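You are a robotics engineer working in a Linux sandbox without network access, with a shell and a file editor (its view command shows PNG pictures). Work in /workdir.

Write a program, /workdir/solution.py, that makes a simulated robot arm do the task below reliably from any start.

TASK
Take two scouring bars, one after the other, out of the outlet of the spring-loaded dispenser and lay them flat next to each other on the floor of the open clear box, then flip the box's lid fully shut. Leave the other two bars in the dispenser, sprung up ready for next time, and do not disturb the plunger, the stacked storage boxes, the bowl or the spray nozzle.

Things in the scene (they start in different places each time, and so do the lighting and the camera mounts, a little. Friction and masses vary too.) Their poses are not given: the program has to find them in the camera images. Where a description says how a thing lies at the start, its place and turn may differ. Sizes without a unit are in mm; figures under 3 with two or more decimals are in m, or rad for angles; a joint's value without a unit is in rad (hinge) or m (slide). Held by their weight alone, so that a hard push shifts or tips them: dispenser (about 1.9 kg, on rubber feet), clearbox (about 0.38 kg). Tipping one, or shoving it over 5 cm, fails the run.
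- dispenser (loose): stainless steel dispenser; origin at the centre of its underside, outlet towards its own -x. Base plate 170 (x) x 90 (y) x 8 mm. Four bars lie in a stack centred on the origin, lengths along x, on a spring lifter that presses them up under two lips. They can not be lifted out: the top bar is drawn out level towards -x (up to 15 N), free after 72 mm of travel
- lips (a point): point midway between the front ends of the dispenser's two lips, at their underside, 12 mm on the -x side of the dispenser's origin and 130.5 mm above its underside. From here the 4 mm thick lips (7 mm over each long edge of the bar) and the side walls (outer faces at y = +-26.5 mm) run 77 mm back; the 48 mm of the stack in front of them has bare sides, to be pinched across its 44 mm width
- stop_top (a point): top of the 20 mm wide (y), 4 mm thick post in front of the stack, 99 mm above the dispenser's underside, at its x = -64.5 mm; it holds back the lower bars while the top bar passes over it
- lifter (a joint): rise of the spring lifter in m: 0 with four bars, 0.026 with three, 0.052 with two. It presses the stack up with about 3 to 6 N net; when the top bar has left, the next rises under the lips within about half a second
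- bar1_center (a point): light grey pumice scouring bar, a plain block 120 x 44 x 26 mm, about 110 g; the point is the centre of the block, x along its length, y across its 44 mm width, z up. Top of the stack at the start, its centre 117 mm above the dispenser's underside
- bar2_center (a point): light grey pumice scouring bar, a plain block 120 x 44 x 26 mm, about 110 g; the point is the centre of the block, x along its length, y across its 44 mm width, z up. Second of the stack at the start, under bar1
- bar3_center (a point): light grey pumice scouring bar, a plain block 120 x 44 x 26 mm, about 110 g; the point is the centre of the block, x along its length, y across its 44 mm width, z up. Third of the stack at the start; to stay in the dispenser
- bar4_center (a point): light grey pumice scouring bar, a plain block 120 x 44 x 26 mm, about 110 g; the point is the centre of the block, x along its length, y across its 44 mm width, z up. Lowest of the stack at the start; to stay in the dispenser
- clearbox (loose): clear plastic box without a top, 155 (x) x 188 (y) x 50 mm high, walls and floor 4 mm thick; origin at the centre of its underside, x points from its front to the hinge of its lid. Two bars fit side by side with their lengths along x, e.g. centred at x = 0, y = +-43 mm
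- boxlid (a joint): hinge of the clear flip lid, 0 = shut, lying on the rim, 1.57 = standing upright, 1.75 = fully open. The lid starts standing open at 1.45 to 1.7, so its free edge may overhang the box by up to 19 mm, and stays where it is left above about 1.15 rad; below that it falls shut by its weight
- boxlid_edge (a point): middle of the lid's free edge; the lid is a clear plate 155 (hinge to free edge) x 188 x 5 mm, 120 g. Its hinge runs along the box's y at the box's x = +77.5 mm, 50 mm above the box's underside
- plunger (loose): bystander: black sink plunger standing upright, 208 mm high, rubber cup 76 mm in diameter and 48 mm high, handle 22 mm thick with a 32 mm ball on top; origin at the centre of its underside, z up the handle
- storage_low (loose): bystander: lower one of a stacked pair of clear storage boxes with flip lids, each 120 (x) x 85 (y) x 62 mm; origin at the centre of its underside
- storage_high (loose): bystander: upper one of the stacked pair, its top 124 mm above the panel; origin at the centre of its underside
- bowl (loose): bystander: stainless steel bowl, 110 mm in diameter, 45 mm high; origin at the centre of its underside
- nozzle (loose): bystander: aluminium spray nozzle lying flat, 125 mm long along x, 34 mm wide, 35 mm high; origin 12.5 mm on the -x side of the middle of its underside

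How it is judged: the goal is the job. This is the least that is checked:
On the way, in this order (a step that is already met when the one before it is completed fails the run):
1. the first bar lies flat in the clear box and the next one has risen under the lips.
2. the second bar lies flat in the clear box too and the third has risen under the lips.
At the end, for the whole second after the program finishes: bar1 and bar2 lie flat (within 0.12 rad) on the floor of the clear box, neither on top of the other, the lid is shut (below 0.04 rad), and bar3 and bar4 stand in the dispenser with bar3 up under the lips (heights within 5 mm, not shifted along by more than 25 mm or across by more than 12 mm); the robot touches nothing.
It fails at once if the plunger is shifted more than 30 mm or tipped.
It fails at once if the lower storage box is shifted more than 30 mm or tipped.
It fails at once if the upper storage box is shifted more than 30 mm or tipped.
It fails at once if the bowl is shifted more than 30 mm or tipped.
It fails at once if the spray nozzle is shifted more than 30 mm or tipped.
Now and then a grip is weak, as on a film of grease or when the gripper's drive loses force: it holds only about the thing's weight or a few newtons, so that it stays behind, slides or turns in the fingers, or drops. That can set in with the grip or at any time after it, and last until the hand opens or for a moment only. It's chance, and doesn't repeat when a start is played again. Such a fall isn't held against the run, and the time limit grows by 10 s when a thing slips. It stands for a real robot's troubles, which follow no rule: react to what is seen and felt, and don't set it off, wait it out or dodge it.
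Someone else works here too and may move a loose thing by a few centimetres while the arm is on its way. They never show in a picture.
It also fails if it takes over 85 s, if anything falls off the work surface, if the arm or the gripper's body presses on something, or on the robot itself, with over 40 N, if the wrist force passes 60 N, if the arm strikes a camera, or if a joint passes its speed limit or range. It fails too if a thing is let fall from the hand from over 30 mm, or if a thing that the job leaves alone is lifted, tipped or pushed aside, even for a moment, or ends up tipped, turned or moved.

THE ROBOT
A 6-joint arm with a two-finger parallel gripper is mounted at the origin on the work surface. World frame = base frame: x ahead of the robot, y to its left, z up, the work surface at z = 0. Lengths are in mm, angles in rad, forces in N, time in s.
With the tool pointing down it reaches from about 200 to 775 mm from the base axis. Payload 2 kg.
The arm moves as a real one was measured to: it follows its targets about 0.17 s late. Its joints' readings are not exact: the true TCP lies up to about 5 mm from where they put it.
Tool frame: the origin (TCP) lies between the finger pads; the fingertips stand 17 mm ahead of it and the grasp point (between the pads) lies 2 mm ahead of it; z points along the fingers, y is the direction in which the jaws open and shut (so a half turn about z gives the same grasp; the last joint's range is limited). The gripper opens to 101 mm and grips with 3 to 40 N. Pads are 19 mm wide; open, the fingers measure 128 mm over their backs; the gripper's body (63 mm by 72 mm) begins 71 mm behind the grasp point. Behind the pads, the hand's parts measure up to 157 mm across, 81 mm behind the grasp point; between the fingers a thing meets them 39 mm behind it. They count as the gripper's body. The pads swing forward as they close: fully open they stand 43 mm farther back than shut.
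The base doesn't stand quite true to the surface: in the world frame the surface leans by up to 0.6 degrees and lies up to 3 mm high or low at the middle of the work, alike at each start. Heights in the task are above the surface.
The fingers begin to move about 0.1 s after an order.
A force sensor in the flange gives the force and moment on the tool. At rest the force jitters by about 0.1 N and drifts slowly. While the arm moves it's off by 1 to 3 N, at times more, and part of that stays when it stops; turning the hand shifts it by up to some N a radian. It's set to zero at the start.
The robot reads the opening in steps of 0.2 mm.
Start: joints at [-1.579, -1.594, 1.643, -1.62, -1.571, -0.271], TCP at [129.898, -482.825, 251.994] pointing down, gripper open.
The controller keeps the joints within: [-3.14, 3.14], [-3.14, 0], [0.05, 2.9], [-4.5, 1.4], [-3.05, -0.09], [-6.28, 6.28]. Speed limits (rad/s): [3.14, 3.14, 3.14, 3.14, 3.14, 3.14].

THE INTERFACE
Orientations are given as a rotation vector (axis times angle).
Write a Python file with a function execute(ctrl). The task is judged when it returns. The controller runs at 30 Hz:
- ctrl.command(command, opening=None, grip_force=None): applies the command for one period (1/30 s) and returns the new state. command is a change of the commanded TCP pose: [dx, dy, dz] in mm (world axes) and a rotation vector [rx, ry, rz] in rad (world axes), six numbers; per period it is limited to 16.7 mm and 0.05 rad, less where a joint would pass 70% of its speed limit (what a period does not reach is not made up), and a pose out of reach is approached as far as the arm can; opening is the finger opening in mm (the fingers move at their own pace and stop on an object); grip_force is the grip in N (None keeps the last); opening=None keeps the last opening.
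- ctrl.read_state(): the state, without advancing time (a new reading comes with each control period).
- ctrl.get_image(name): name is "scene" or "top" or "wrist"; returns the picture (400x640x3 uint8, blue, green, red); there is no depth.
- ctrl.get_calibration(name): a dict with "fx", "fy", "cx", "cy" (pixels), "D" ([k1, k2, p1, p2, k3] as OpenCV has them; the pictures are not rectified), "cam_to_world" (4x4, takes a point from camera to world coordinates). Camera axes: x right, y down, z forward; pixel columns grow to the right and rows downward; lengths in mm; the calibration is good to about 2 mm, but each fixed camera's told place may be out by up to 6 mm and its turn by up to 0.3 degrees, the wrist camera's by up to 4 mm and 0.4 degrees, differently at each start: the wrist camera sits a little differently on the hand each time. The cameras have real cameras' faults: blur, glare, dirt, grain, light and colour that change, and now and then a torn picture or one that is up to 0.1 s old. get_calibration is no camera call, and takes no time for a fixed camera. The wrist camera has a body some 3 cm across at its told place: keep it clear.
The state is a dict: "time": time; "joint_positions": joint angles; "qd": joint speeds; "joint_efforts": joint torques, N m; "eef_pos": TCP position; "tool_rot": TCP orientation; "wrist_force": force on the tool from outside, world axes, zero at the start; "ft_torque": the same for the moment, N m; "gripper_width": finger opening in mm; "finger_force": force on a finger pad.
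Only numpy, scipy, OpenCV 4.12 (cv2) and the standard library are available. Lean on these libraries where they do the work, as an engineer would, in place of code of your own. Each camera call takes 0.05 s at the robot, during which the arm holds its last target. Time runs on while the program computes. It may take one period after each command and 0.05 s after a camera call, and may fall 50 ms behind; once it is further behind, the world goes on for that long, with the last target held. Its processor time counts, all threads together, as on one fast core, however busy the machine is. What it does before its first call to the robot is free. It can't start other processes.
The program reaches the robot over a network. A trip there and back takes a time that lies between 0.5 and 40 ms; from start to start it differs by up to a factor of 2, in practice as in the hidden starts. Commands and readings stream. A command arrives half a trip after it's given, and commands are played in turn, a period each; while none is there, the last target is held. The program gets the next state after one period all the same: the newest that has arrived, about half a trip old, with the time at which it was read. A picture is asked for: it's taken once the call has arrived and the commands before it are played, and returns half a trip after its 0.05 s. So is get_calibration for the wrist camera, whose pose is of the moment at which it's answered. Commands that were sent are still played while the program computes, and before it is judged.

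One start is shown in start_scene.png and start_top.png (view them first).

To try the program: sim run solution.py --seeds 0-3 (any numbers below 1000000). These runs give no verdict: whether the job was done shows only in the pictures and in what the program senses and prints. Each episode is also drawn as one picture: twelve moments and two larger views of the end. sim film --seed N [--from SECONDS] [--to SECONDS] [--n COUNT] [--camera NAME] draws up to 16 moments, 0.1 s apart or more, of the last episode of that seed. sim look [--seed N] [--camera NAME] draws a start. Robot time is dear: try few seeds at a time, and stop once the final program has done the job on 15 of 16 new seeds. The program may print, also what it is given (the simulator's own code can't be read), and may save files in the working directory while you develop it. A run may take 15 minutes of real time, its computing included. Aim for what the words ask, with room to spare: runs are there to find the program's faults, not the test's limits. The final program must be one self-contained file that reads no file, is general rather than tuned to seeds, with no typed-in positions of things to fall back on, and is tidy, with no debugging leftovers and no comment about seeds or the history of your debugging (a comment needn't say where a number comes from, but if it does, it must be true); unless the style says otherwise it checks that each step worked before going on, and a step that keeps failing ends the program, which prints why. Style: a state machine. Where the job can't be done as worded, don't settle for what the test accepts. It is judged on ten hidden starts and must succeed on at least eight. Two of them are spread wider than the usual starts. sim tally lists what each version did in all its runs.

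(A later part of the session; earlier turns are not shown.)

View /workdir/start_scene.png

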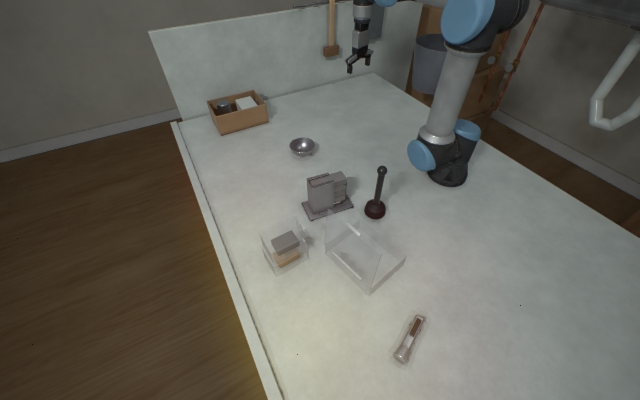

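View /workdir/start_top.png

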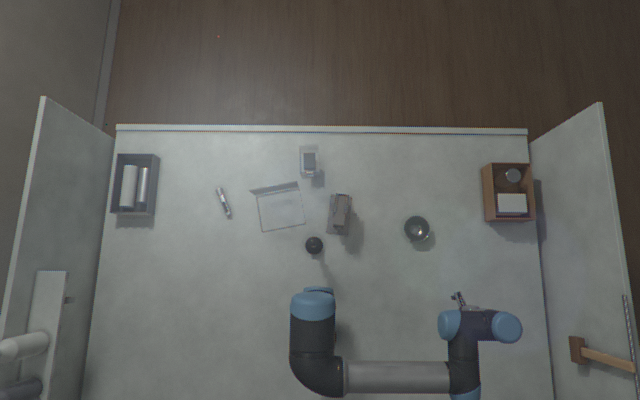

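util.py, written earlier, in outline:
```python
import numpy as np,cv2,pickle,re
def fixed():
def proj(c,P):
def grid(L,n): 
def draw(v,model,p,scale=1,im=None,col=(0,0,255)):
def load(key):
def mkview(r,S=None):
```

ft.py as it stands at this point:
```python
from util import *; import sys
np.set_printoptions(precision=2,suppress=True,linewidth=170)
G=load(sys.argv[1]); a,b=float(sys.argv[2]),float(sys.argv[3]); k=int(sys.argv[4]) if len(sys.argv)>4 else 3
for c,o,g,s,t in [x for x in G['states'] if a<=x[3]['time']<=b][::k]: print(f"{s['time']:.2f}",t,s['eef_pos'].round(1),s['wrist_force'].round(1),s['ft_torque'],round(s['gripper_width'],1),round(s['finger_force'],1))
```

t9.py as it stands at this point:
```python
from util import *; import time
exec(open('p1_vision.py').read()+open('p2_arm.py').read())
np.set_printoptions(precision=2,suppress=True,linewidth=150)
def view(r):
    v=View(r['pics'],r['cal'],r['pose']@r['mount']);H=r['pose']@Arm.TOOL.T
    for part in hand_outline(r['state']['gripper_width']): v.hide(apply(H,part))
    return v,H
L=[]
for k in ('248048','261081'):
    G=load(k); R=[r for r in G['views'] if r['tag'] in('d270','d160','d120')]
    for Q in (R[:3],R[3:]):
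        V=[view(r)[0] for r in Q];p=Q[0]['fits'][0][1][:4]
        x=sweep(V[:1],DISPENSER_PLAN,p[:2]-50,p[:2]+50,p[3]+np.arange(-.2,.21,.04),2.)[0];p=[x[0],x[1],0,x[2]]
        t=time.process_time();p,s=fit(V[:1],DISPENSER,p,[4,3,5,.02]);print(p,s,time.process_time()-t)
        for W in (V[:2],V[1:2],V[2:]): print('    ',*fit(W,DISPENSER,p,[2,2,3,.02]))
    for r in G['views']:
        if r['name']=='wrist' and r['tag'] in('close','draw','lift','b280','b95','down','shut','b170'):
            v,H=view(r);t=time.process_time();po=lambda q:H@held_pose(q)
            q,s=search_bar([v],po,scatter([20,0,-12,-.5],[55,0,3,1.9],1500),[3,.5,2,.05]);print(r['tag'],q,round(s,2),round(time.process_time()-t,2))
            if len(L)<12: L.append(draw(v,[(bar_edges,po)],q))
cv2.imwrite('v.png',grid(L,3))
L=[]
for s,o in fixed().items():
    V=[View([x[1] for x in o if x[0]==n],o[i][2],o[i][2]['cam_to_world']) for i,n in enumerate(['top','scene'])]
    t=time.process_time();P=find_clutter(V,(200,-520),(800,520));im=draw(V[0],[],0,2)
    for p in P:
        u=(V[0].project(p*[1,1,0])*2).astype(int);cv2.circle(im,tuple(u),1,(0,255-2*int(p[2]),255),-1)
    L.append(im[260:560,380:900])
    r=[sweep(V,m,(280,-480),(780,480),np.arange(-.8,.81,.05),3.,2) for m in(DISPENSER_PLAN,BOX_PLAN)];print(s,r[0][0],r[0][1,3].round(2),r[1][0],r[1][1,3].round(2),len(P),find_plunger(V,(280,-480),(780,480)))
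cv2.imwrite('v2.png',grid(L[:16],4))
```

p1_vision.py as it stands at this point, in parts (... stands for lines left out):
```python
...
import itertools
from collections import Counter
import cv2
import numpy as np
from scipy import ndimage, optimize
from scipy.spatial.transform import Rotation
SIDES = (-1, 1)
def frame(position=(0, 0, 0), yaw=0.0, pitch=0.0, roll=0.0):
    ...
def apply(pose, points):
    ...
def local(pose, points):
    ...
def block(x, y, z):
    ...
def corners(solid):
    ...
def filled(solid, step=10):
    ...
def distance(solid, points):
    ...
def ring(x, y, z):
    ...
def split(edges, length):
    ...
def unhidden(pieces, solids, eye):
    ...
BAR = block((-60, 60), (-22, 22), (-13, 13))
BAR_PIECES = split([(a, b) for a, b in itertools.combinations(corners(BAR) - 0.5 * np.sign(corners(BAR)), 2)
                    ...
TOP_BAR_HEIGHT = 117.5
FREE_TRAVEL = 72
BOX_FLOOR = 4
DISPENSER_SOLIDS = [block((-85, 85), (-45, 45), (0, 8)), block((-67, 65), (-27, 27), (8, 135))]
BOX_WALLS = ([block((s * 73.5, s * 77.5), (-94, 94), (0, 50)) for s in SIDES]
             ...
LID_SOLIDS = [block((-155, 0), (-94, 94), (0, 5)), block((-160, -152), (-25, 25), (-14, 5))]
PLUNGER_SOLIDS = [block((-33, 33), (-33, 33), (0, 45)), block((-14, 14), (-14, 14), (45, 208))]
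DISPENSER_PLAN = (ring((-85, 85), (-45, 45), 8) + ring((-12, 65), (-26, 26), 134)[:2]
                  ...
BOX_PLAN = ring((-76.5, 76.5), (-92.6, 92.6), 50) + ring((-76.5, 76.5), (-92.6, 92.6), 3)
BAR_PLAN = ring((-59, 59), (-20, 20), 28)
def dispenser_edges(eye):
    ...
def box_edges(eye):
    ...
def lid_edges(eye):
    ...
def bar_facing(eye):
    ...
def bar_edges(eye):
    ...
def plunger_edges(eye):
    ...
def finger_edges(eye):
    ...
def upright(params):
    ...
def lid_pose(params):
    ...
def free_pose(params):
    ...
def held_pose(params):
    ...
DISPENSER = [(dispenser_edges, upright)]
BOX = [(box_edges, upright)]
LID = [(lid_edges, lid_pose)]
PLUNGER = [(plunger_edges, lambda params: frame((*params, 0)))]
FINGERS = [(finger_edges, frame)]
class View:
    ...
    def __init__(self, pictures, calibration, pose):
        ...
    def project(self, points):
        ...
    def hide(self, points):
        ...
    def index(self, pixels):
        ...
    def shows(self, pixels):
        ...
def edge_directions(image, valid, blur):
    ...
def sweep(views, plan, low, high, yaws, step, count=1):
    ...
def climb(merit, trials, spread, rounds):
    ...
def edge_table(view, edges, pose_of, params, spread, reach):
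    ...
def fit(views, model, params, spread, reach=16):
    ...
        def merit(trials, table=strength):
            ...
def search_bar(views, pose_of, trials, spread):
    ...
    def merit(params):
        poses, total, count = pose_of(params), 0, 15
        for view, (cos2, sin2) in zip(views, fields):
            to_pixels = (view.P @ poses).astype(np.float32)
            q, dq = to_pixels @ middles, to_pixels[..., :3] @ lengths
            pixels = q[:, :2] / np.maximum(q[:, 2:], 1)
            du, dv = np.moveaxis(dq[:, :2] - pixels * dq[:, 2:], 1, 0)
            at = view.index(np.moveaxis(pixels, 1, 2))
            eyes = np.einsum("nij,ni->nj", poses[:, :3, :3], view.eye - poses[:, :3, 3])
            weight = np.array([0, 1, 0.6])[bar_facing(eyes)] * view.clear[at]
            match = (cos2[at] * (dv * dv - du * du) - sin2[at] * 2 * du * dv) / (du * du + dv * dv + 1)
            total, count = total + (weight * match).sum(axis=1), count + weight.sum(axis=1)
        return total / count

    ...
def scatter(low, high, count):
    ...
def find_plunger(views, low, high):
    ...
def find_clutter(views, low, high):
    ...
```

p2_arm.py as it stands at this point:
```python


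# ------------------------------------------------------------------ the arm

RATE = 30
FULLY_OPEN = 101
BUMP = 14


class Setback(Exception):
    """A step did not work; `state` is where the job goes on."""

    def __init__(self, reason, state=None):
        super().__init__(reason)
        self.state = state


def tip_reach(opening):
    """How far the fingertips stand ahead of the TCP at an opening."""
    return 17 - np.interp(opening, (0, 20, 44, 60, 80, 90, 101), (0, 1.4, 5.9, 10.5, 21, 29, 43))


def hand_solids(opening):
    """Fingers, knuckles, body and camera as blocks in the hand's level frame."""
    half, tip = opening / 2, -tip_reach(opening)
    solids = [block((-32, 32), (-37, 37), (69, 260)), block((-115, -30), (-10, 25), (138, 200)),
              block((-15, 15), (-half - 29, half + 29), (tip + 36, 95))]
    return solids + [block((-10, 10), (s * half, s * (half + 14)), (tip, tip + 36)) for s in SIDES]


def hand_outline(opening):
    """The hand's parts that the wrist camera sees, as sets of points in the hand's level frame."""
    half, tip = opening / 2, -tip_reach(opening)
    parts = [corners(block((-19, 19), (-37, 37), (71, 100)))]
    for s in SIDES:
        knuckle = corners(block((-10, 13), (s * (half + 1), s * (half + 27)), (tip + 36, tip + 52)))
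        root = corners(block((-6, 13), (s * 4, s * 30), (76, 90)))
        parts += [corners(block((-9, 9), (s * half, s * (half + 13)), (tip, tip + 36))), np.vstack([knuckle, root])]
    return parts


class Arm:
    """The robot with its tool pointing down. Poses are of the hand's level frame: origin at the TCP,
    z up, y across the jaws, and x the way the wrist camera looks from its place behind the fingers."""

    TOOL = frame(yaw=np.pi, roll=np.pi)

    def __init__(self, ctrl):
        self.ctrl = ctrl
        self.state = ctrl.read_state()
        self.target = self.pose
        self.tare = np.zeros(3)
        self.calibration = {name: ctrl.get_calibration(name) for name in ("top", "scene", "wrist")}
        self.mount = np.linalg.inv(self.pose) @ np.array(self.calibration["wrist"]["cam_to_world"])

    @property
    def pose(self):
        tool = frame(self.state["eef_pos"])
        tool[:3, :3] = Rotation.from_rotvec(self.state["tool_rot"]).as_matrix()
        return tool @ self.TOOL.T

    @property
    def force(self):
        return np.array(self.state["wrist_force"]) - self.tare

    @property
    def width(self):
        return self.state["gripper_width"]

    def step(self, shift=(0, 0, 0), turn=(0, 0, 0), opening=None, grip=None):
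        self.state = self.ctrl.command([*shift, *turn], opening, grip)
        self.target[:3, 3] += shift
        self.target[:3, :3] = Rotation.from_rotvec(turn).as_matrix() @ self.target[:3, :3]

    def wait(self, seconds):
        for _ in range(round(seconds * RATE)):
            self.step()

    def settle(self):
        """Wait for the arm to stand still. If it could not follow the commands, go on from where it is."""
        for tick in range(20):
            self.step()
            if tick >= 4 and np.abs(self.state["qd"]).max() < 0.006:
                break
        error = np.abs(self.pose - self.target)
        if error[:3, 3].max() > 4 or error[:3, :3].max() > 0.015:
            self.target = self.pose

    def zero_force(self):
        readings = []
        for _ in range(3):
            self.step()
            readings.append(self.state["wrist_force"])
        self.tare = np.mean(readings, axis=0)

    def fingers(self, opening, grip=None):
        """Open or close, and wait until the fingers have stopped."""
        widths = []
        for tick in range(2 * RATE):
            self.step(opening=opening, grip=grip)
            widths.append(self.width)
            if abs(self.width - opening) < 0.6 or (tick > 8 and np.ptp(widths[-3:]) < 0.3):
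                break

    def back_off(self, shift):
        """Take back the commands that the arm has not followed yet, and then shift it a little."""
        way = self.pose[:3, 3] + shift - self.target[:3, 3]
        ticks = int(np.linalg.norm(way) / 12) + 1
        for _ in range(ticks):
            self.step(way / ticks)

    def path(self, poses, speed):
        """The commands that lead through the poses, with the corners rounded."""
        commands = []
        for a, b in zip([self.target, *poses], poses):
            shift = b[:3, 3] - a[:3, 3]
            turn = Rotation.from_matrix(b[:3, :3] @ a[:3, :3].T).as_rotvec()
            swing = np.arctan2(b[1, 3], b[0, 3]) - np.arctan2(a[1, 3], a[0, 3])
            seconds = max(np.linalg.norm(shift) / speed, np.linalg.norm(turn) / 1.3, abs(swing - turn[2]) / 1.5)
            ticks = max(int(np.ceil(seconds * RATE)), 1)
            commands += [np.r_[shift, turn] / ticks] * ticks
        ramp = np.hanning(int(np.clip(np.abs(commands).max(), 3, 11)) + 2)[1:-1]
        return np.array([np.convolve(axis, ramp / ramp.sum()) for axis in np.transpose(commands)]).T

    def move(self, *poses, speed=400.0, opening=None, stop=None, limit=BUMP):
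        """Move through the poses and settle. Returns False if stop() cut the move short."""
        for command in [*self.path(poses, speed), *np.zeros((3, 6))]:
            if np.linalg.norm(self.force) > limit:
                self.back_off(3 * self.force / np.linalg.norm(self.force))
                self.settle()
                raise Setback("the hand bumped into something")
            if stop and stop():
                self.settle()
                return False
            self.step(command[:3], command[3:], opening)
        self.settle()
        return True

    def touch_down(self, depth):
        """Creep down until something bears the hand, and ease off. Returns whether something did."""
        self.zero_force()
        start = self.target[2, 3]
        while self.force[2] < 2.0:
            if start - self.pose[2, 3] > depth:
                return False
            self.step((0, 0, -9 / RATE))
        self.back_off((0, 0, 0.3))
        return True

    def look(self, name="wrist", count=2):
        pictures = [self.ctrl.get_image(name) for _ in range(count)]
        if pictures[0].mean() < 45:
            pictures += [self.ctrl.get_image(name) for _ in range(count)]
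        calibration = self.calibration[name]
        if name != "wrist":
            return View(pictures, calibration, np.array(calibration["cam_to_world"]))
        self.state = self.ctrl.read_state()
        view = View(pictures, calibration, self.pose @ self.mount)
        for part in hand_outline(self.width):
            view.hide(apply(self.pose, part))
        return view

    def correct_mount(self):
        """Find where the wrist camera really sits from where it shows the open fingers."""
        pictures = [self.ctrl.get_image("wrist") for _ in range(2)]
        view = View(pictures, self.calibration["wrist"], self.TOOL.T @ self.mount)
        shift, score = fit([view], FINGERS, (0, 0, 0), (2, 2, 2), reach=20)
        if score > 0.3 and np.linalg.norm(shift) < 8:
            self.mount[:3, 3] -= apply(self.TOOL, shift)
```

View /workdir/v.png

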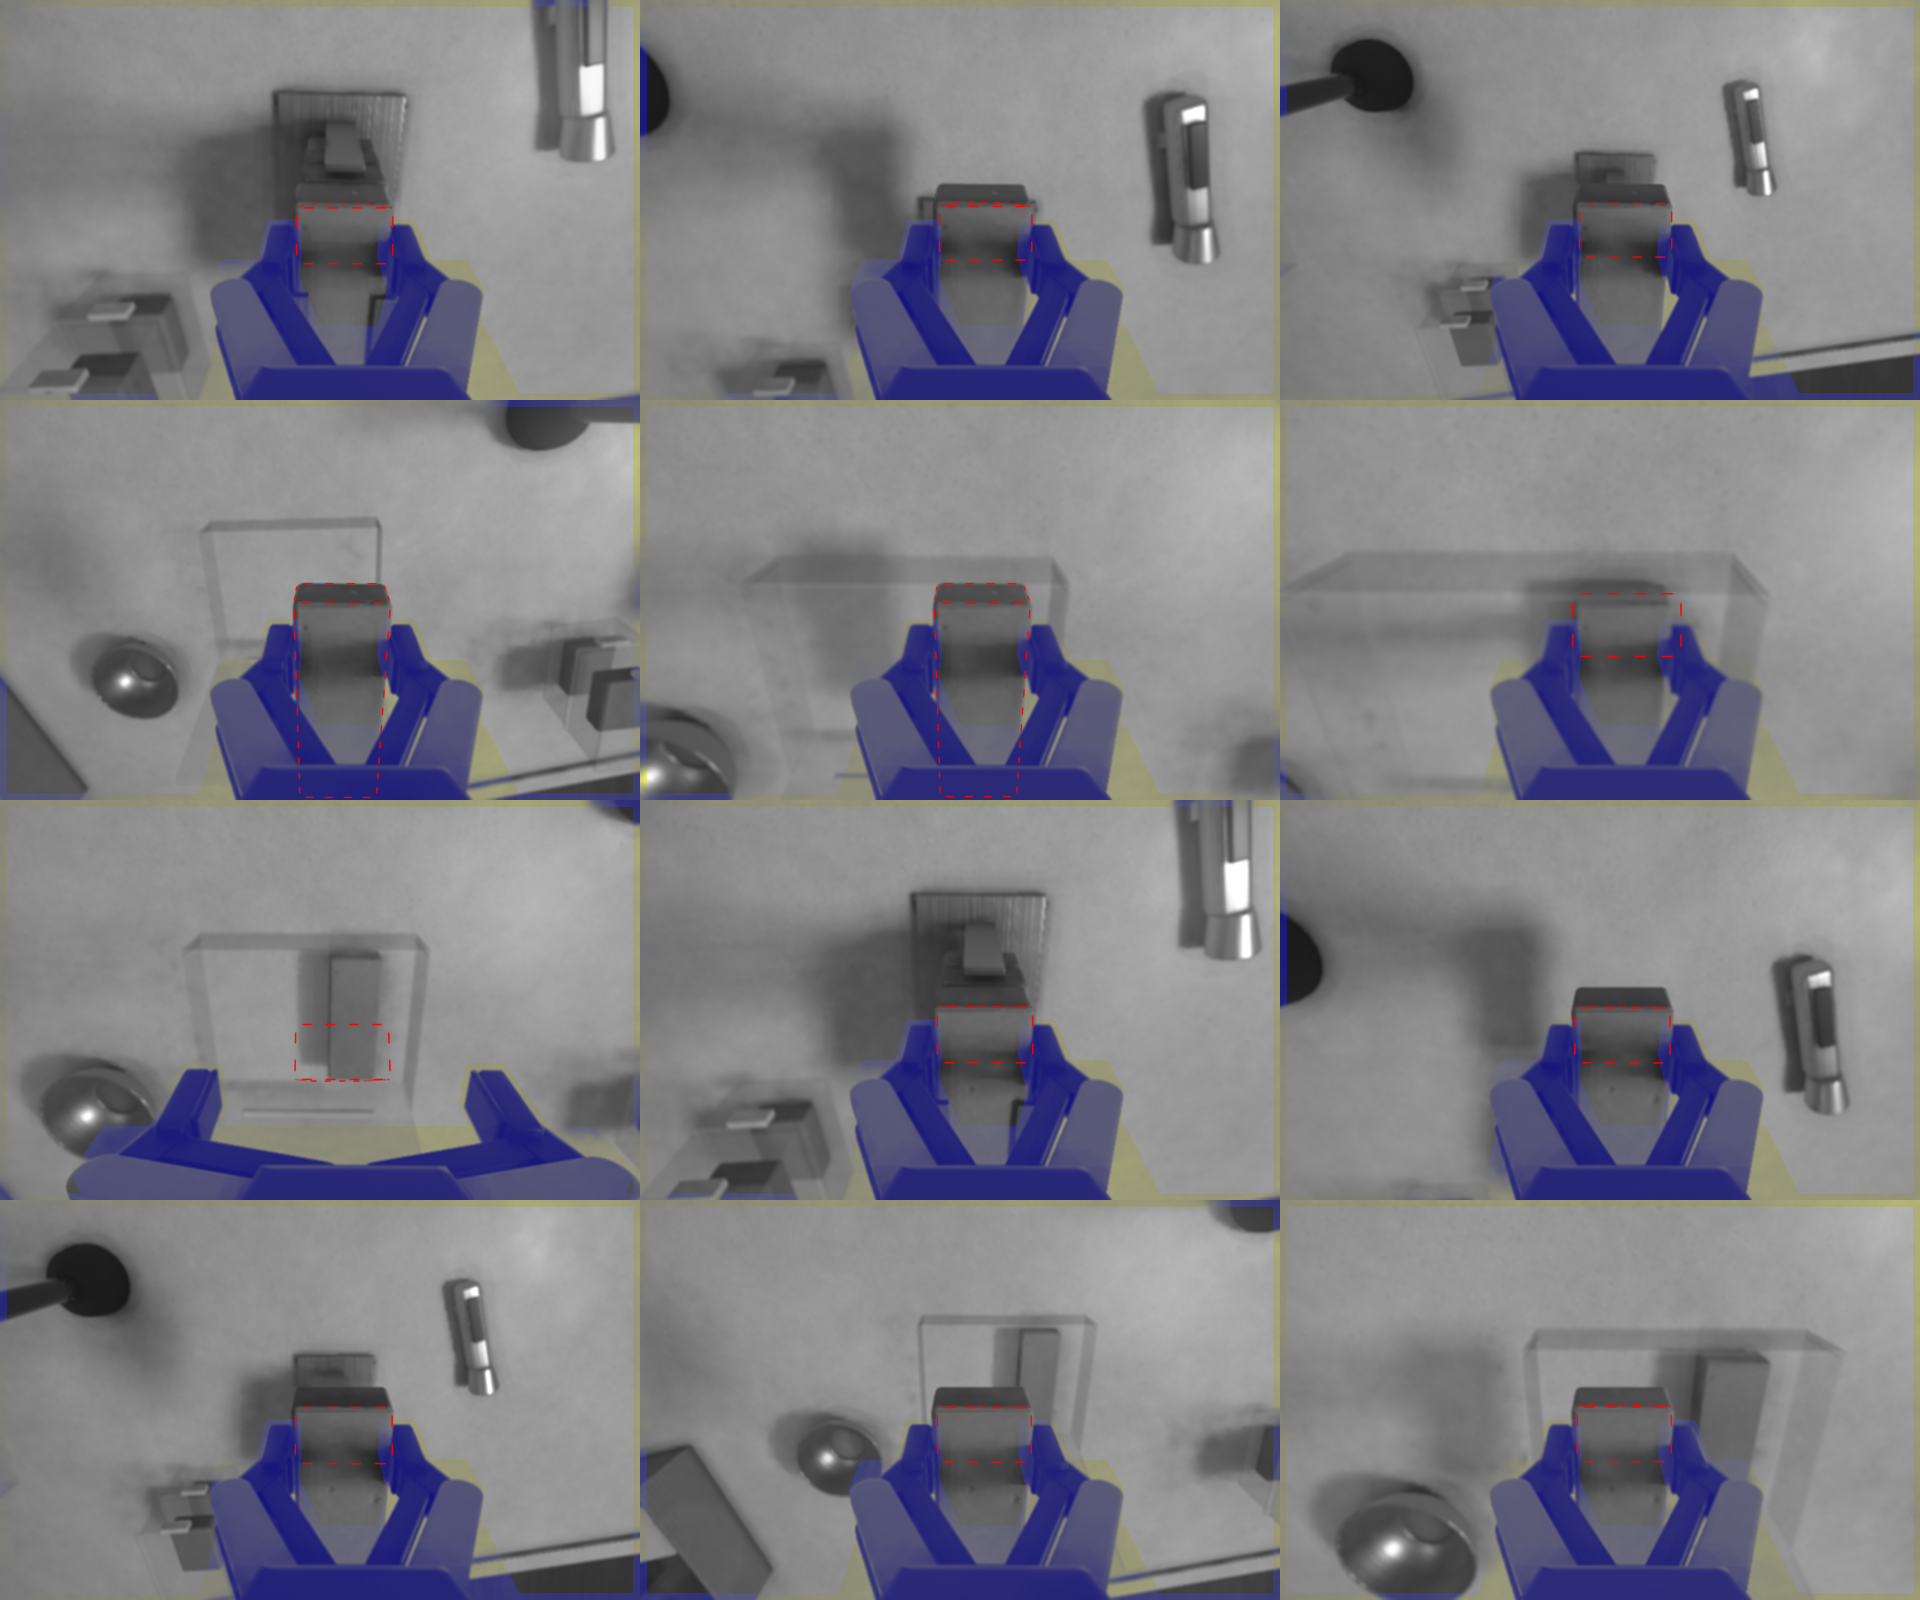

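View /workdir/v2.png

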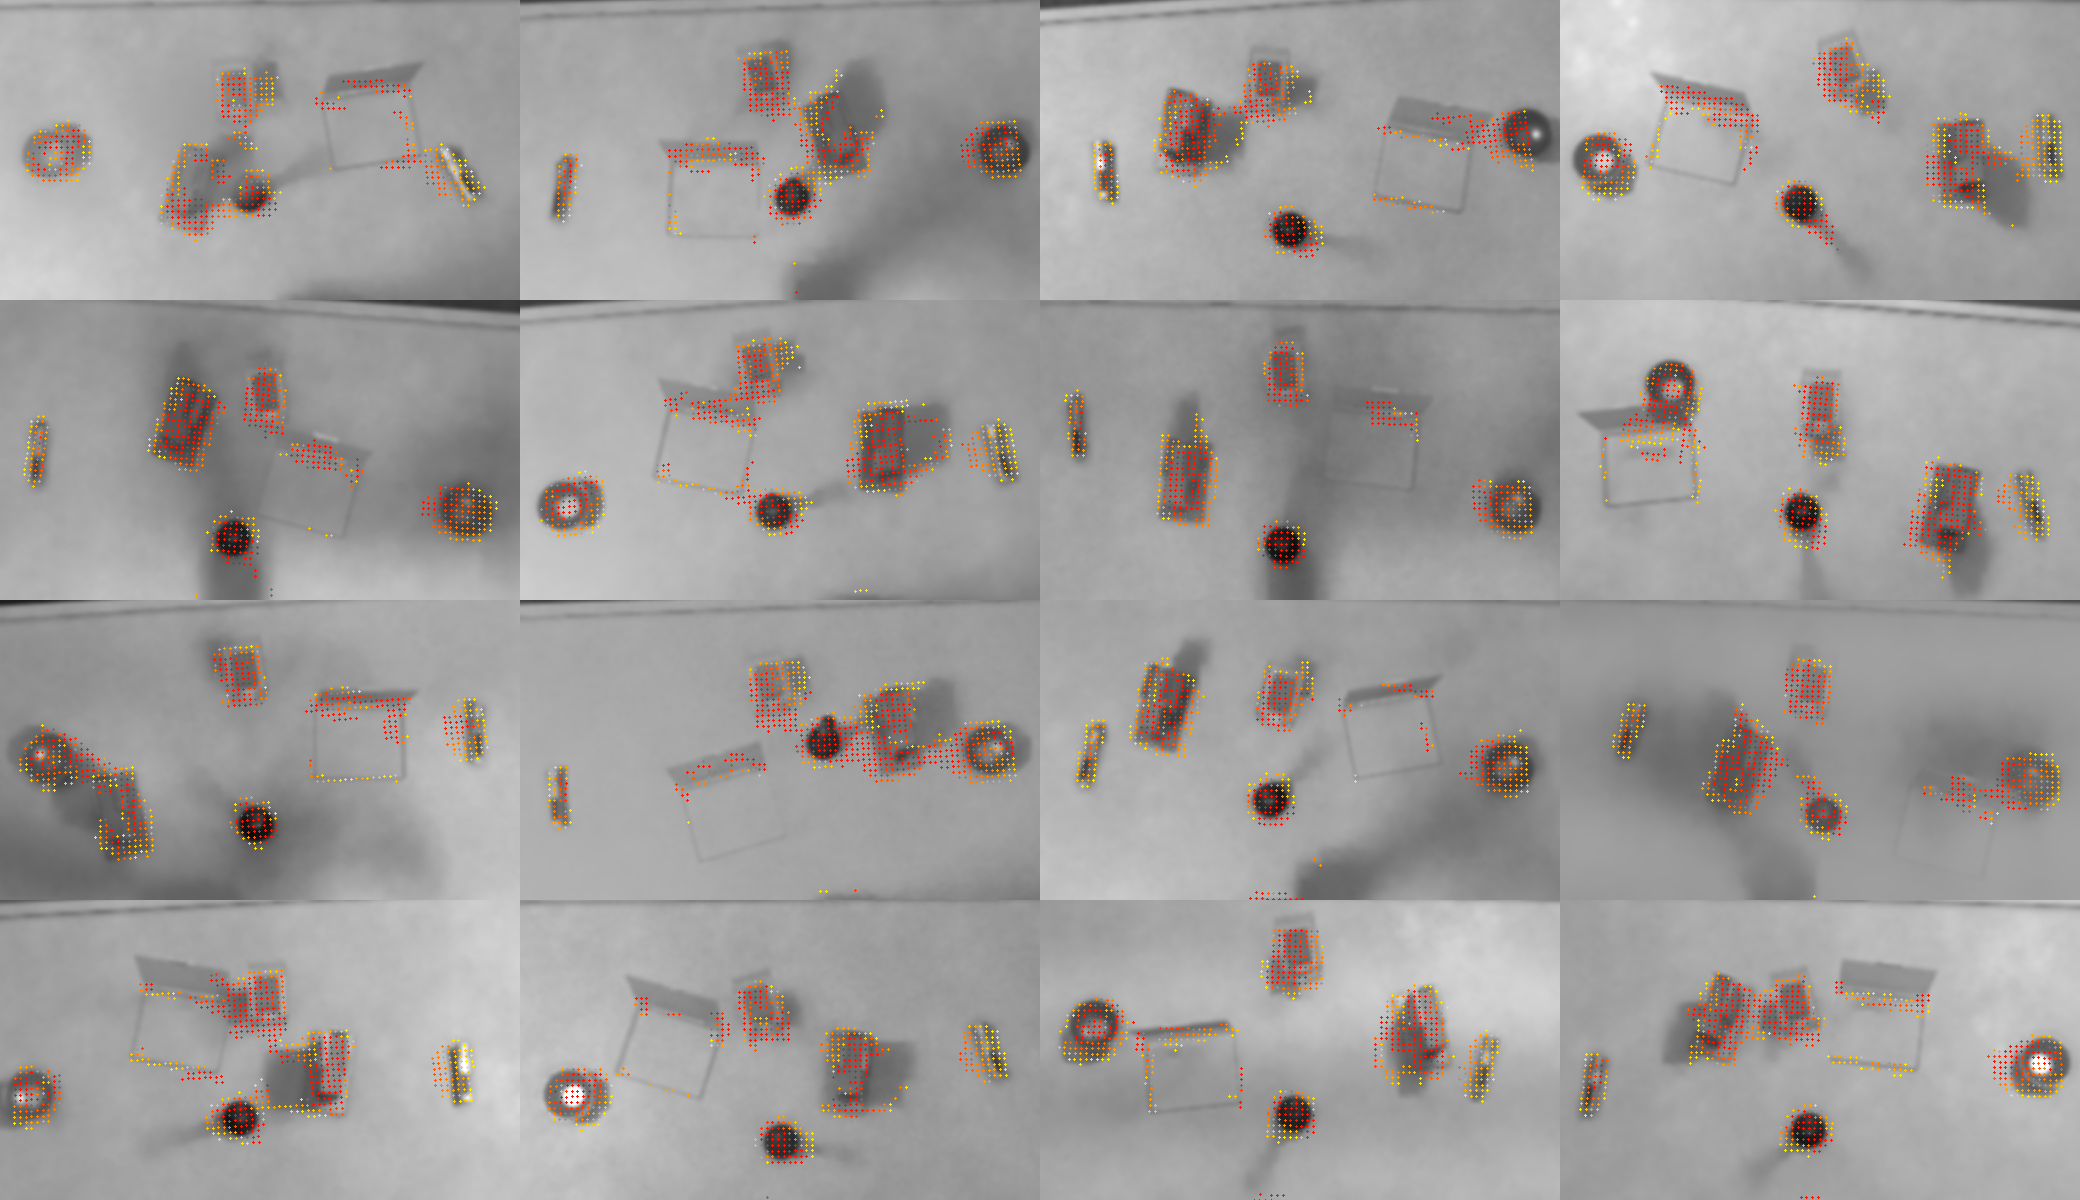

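```bash
cd /workdir; python3 - <<'E'
s=open('p1_vision.py').read()
s=s.replace("poses, total, count = pose_of(params), 0, 15","poses, total = pose_of(params), 0")
s=s.replace('''            total, count = total + (weight * match).sum(axis=1), count + weight.sum(axis=1)
        return total / count''','''            weight *= np.sqrt(np.hypot(du, dv) / q[:, 2].clip(1)) > 2
            total = total + (weight * (match - 0.15)).sum(axis=1)
        return total''').replace("weight *= np.sqrt(np.hypot(du, dv) / q[:, 2].clip(1)) > 2","weight *= np.hypot(du, dv) > 3 * q[:, 2]")
open('p1_vision.py','w').write(s)
s=open('p2_arm.py').read()
a=s.index("    parts = [corners(block((-19");b=s.index("    return parts")
s=s[:a]+'''    parts = [corners(block((-19, 19), (-31, 31), (83, 100)))]
    for s in SIDES:
        finger = corners(block((-9, 9), (s * half, s * (half + 13)), (tip, tip + 34)))
        joint = corners(block((-6, 6), (s * (half + 1), s * (half + 13)), (tip + 32, tip + 40)))
        knuckle = corners(block((-10, 10), (s * (half + 8), s * (half + 27)), (tip + 47, tip + 60)))
        root = corners(block((-6, 6), (s * 3, s * 27), (80, 90)))
        parts += [finger, np.vstack([joint, knuckle, root])]
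'''+s[b:]
open('p2_arm.py','w').write(s)
s=open('t9.py').read();s=s[:s.index("L=[]\nfor s,o")].replace(",'shut','b170'","").replace("<12","<6");open('t9.py','w').write(s)
E
OMP_NUM_THREADS=1 python3 t9.py
```

View /workdir/v.png

```bash
cd /workdir; python3 -c "
from util import *
L=[]
for k in ('248048','261081'):
  for r in load(k)['views'][-3:]:
    im=np.mean(r['pics'],0);L.append(im*150/np.percentile(im,70))
cv2.imwrite('v2.png',grid(L,3))"; python3 ft.py 248048 45.5 48.5
```

View /workdir/v2.png

```text
[596.44 234.21   5.83  -0.26] 0.3024242906416825 0.06745709899999985
     [596.11 232.76   5.55  -0.26] 0.2424859052337508
     [596.4  232.56   5.16  -0.26] 0.27999188640393524
     [595.1  232.5   10.02  -0.25] 0.2623537069684999
[596.23 234.12   6.99  -0.26] 0.2966583846765961 0.061119946000000036
     [595.74 233.89   9.81  -0.26] 0.2486232468198465
     [596.1  232.54   5.71  -0.26] 0.2731834618976565
     [594.74 232.5   10.97  -0.25] 0.2360680777875006
close [ 59.13  -0.04 -13.83   1.64] 0.17 0.09
draw [ 38.57   0.3  -12.2    0.29] 0.37 0.09
lift [38.7   0.   -0.37  0.48] 0.19 0.1
b280 [ 34.95  -0.21 -13.53  -0.03] 0.42 0.1
b95 [ 36.82  -0.06 -14.44   0.03] 0.41 0.1
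down [51.68  0.44 -9.92  0.35] 0.24 0.1
close [31.83 -0.05 -8.46  1.12] 0.37 0.1
draw [ 27.63   0.21 -13.81   1.33] 0.18 0.11
lift [37.27 -0.1  -8.51  0.32] 0.33 0.1
b280 [35.17 -0.54 -9.77 -0.05] 0.56 0.09
b95 [ 36.24  -0.3  -12.36  -0.05] 0.57 0.1
down [44.95 -0.05 -3.44  0.43] 0.21 0.1
[ 508.82 -295.95   -3.83    0.05] 0.3029201312335612 0.061272518
     [ 508.74 -295.62   -5.66    0.05] 0.2953242425605349
     [ 508.09 -295.45   -6.78    0.05] 0.3242265578760488
     [ 507.62 -295.61   -4.38    0.05] 0.3068068814281427
[ 508.4  -296.44   -1.74    0.04] 0.34054524844056544 0.05978574800000036
     [ 507.94 -296.38   -1.2     0.04] 0.27914020143103924
     [ 507.74 -295.45   -6.93    0.05] 0.31637913505072324
     [ 507.65 -295.64   -4.24    0.05] 0.3043464649656251
close [40.18  1.04  0.34  1.56] 0.18 0.09
draw [10.01 -1.1  -8.39  1.15] 0.21 0.09
lift [35.39  1.03 -6.91  1.21] 0.15 0.1
b280 [42.82  0.4  -5.48 -0.47] 0.37 0.09
b95 [41.22 -0.3   5.86 -0.44] 0.26 0.08
down [49.84 -0.75 -7.04  1.22] 0.2 0.09
close [ 53.13   0.11 -17.16   1.58] 0.21 0.09
draw [ 34.22   0.62 -18.31   1.29] 0.14 0.1
lift [27.69  0.43 -7.87  0.27] 0.19 0.1
b280 [ 28.43   0.5  -17.6    1.35] 0.1 0.11
b95 [29.7   0.46 -0.27  0.01] 0.41 0.09
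down [28.63  0.43  2.06 -0.07] 0.39 0.09
```

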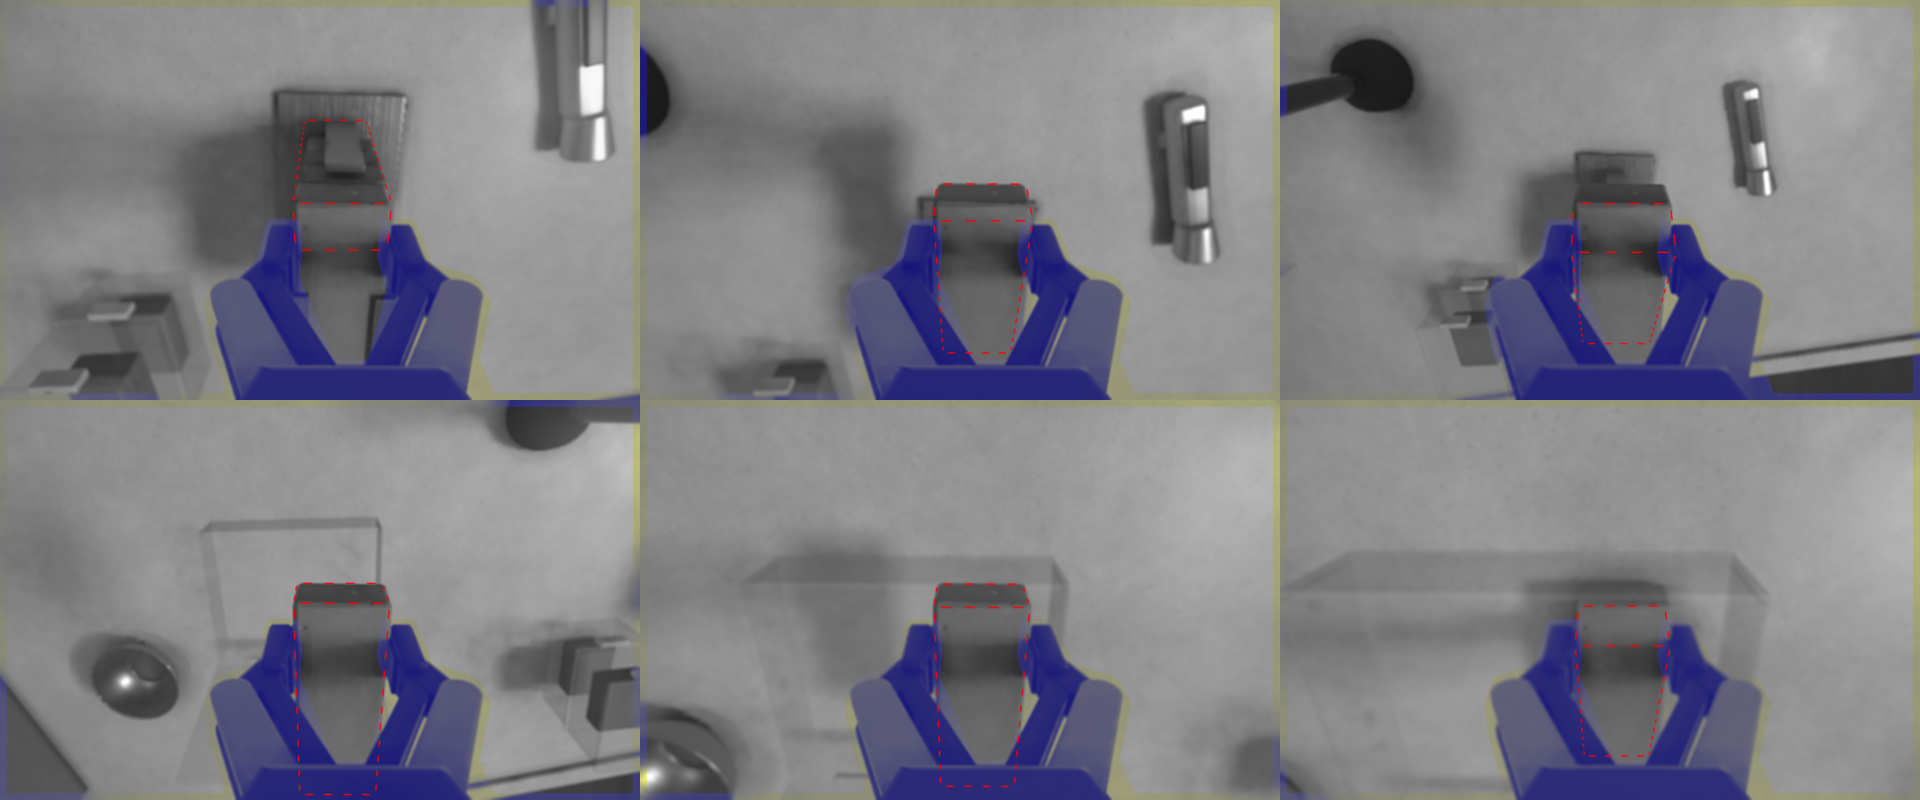

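```text
45.51 lid [ 630.5 -323.9  261.6] [-2.2 -0.2 -0.1] [ 0.02 -0.02  0.01] -0.0 0.0
45.61 lid [ 635.  -325.2  243.1] [-2.5 -0.9  0.3] [ 0.03 -0.02  0.03] -0.0 0.0
45.71 lid [ 639.4 -326.4  224.2] [-2.  -0.2  0.8] [ 0.01 -0.03  0.03] -0.0 0.0
45.81 lid [ 642.9 -327.3  208.2] [-2.5  0.5 -0.6] [ 0.01 -0.05  0.03] -0.0 0.0
45.91 lid [ 644.2 -327.6  200.5] [-1.9 -0.9 -0.5] [-0.   -0.12  0.03] -0.0 0.0
46.01 lid [ 641.2 -326.8  198.7] [-1.  -0.7 -0.4] [ 0.   -0.09  0.02] -0.0 0.0
46.11 lid [ 634.4 -324.9  199.6] [-1.8 -0.6 -0.1] [ 0.01 -0.03  0.02] -0.0 0.0
46.21 lid [ 626.  -322.6  201.3] [-1.  -0.  -0.1] [ 0.01 -0.02  0.02] -0.0 0.0
46.31 lid [ 617.1 -320.1  203.4] [-1.7 -0.2 -0.8] [ 0.03 -0.    0.03] -0.0 0.0
46.41 lid [ 608.3 -317.6  205.4] [-2.   0.2  0.2] [ 0.01 -0.01  0.02] -0.0 0.0
46.51 lid [ 599.6 -315.2  207.4] [-1.9 -0.3 -0.7] [-0.02 -0.12  0.01] -0.0 0.2
46.61 lid [ 591.  -312.8  209. ] [-1.6 -0.8 -0.6] [-0.03 -0.13  0.02] -0.0 0.2
46.71 lid [ 582.3 -310.3  209.9] [-1.5 -0.7 -0. ] [-0.03 -0.12  0.02] -0.0 0.2
46.81 lid [ 573.6 -307.9  210.4] [-1.6 -0.7 -0.1] [-0.01 -0.12  0.02] -0.0 0.2
46.91 lid [ 564.8 -305.4  210.1] [-1.4 -0.9 -0. ] [-0.   -0.1   0.03] -0.0 0.1
47.01 lid [ 556.1 -303.   209.2] [-0.6 -0.2 -0.2] [-0.03 -0.09  0.02] -0.0 0.1
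47.11 lid [ 547.5 -300.5  207.8] [-1.6  0.  -0.6] [-0.01 -0.09  0.02] -0.0 0.1
47.21 lid [ 539.  -298.2  205.6] [-1.6  0.2 -0.6] [-0.01 -0.08  0.03] -0.0 0.1
47.31 lid [ 530.7 -295.8  202.9] [-1.  -0.1 -0.2] [ 0.01 -0.07  0.02] -0.0 0.1
47.41 lid [ 522.5 -293.5  199.6] [-1.9 -1.3  0.1] [ 0.01 -0.04  0.02] -0.0 0.0
47.51 lid [ 514.7 -291.3  195.6] [-2.2 -0.2  0.3] [ 0.02 -0.04  0.01] -0.0 0.0
47.61 lid [ 507.3 -289.2  191.4] [-2.4 -0.   0.1] [0.02 0.02 0.02] -0.0 0.0
47.71 lid [ 502.6 -287.9  188.7] [-1.7 -0.2  0.2] [0.04 0.05 0.01] -0.0 0.0
47.81 lid [ 500.8 -287.4  187.7] [-1.8 -0.5  0.2] [0.02 0.01 0.02] -0.0 0.0
47.91 lid [ 500.2 -287.2  187.3] [-1.7  0.1  0.1] [ 0.02 -0.01  0.01] -0.0 0.0
48.01 lid [ 500.  -287.1  187.2] [-1.6 -0.1  0. ] [ 0.01 -0.01  0.02] -0.0 0.0
48.22 lid [ 499.9 -287.1  187.2] [-1.3 -0.1  0. ] [ 0.01 -0.04  0.03] -0.0 0.0
48.32 lid [ 497.6 -286.4  189.7] [-1.1 -0.1 -1.3] [-0.02 -0.15  0.02] 11.3 0.0
48.42 lid [ 488.4 -283.9  201.1] [-0.3 -0.1 -1.1] [-0.03 -0.14  0.02] 24.0 0.0
```

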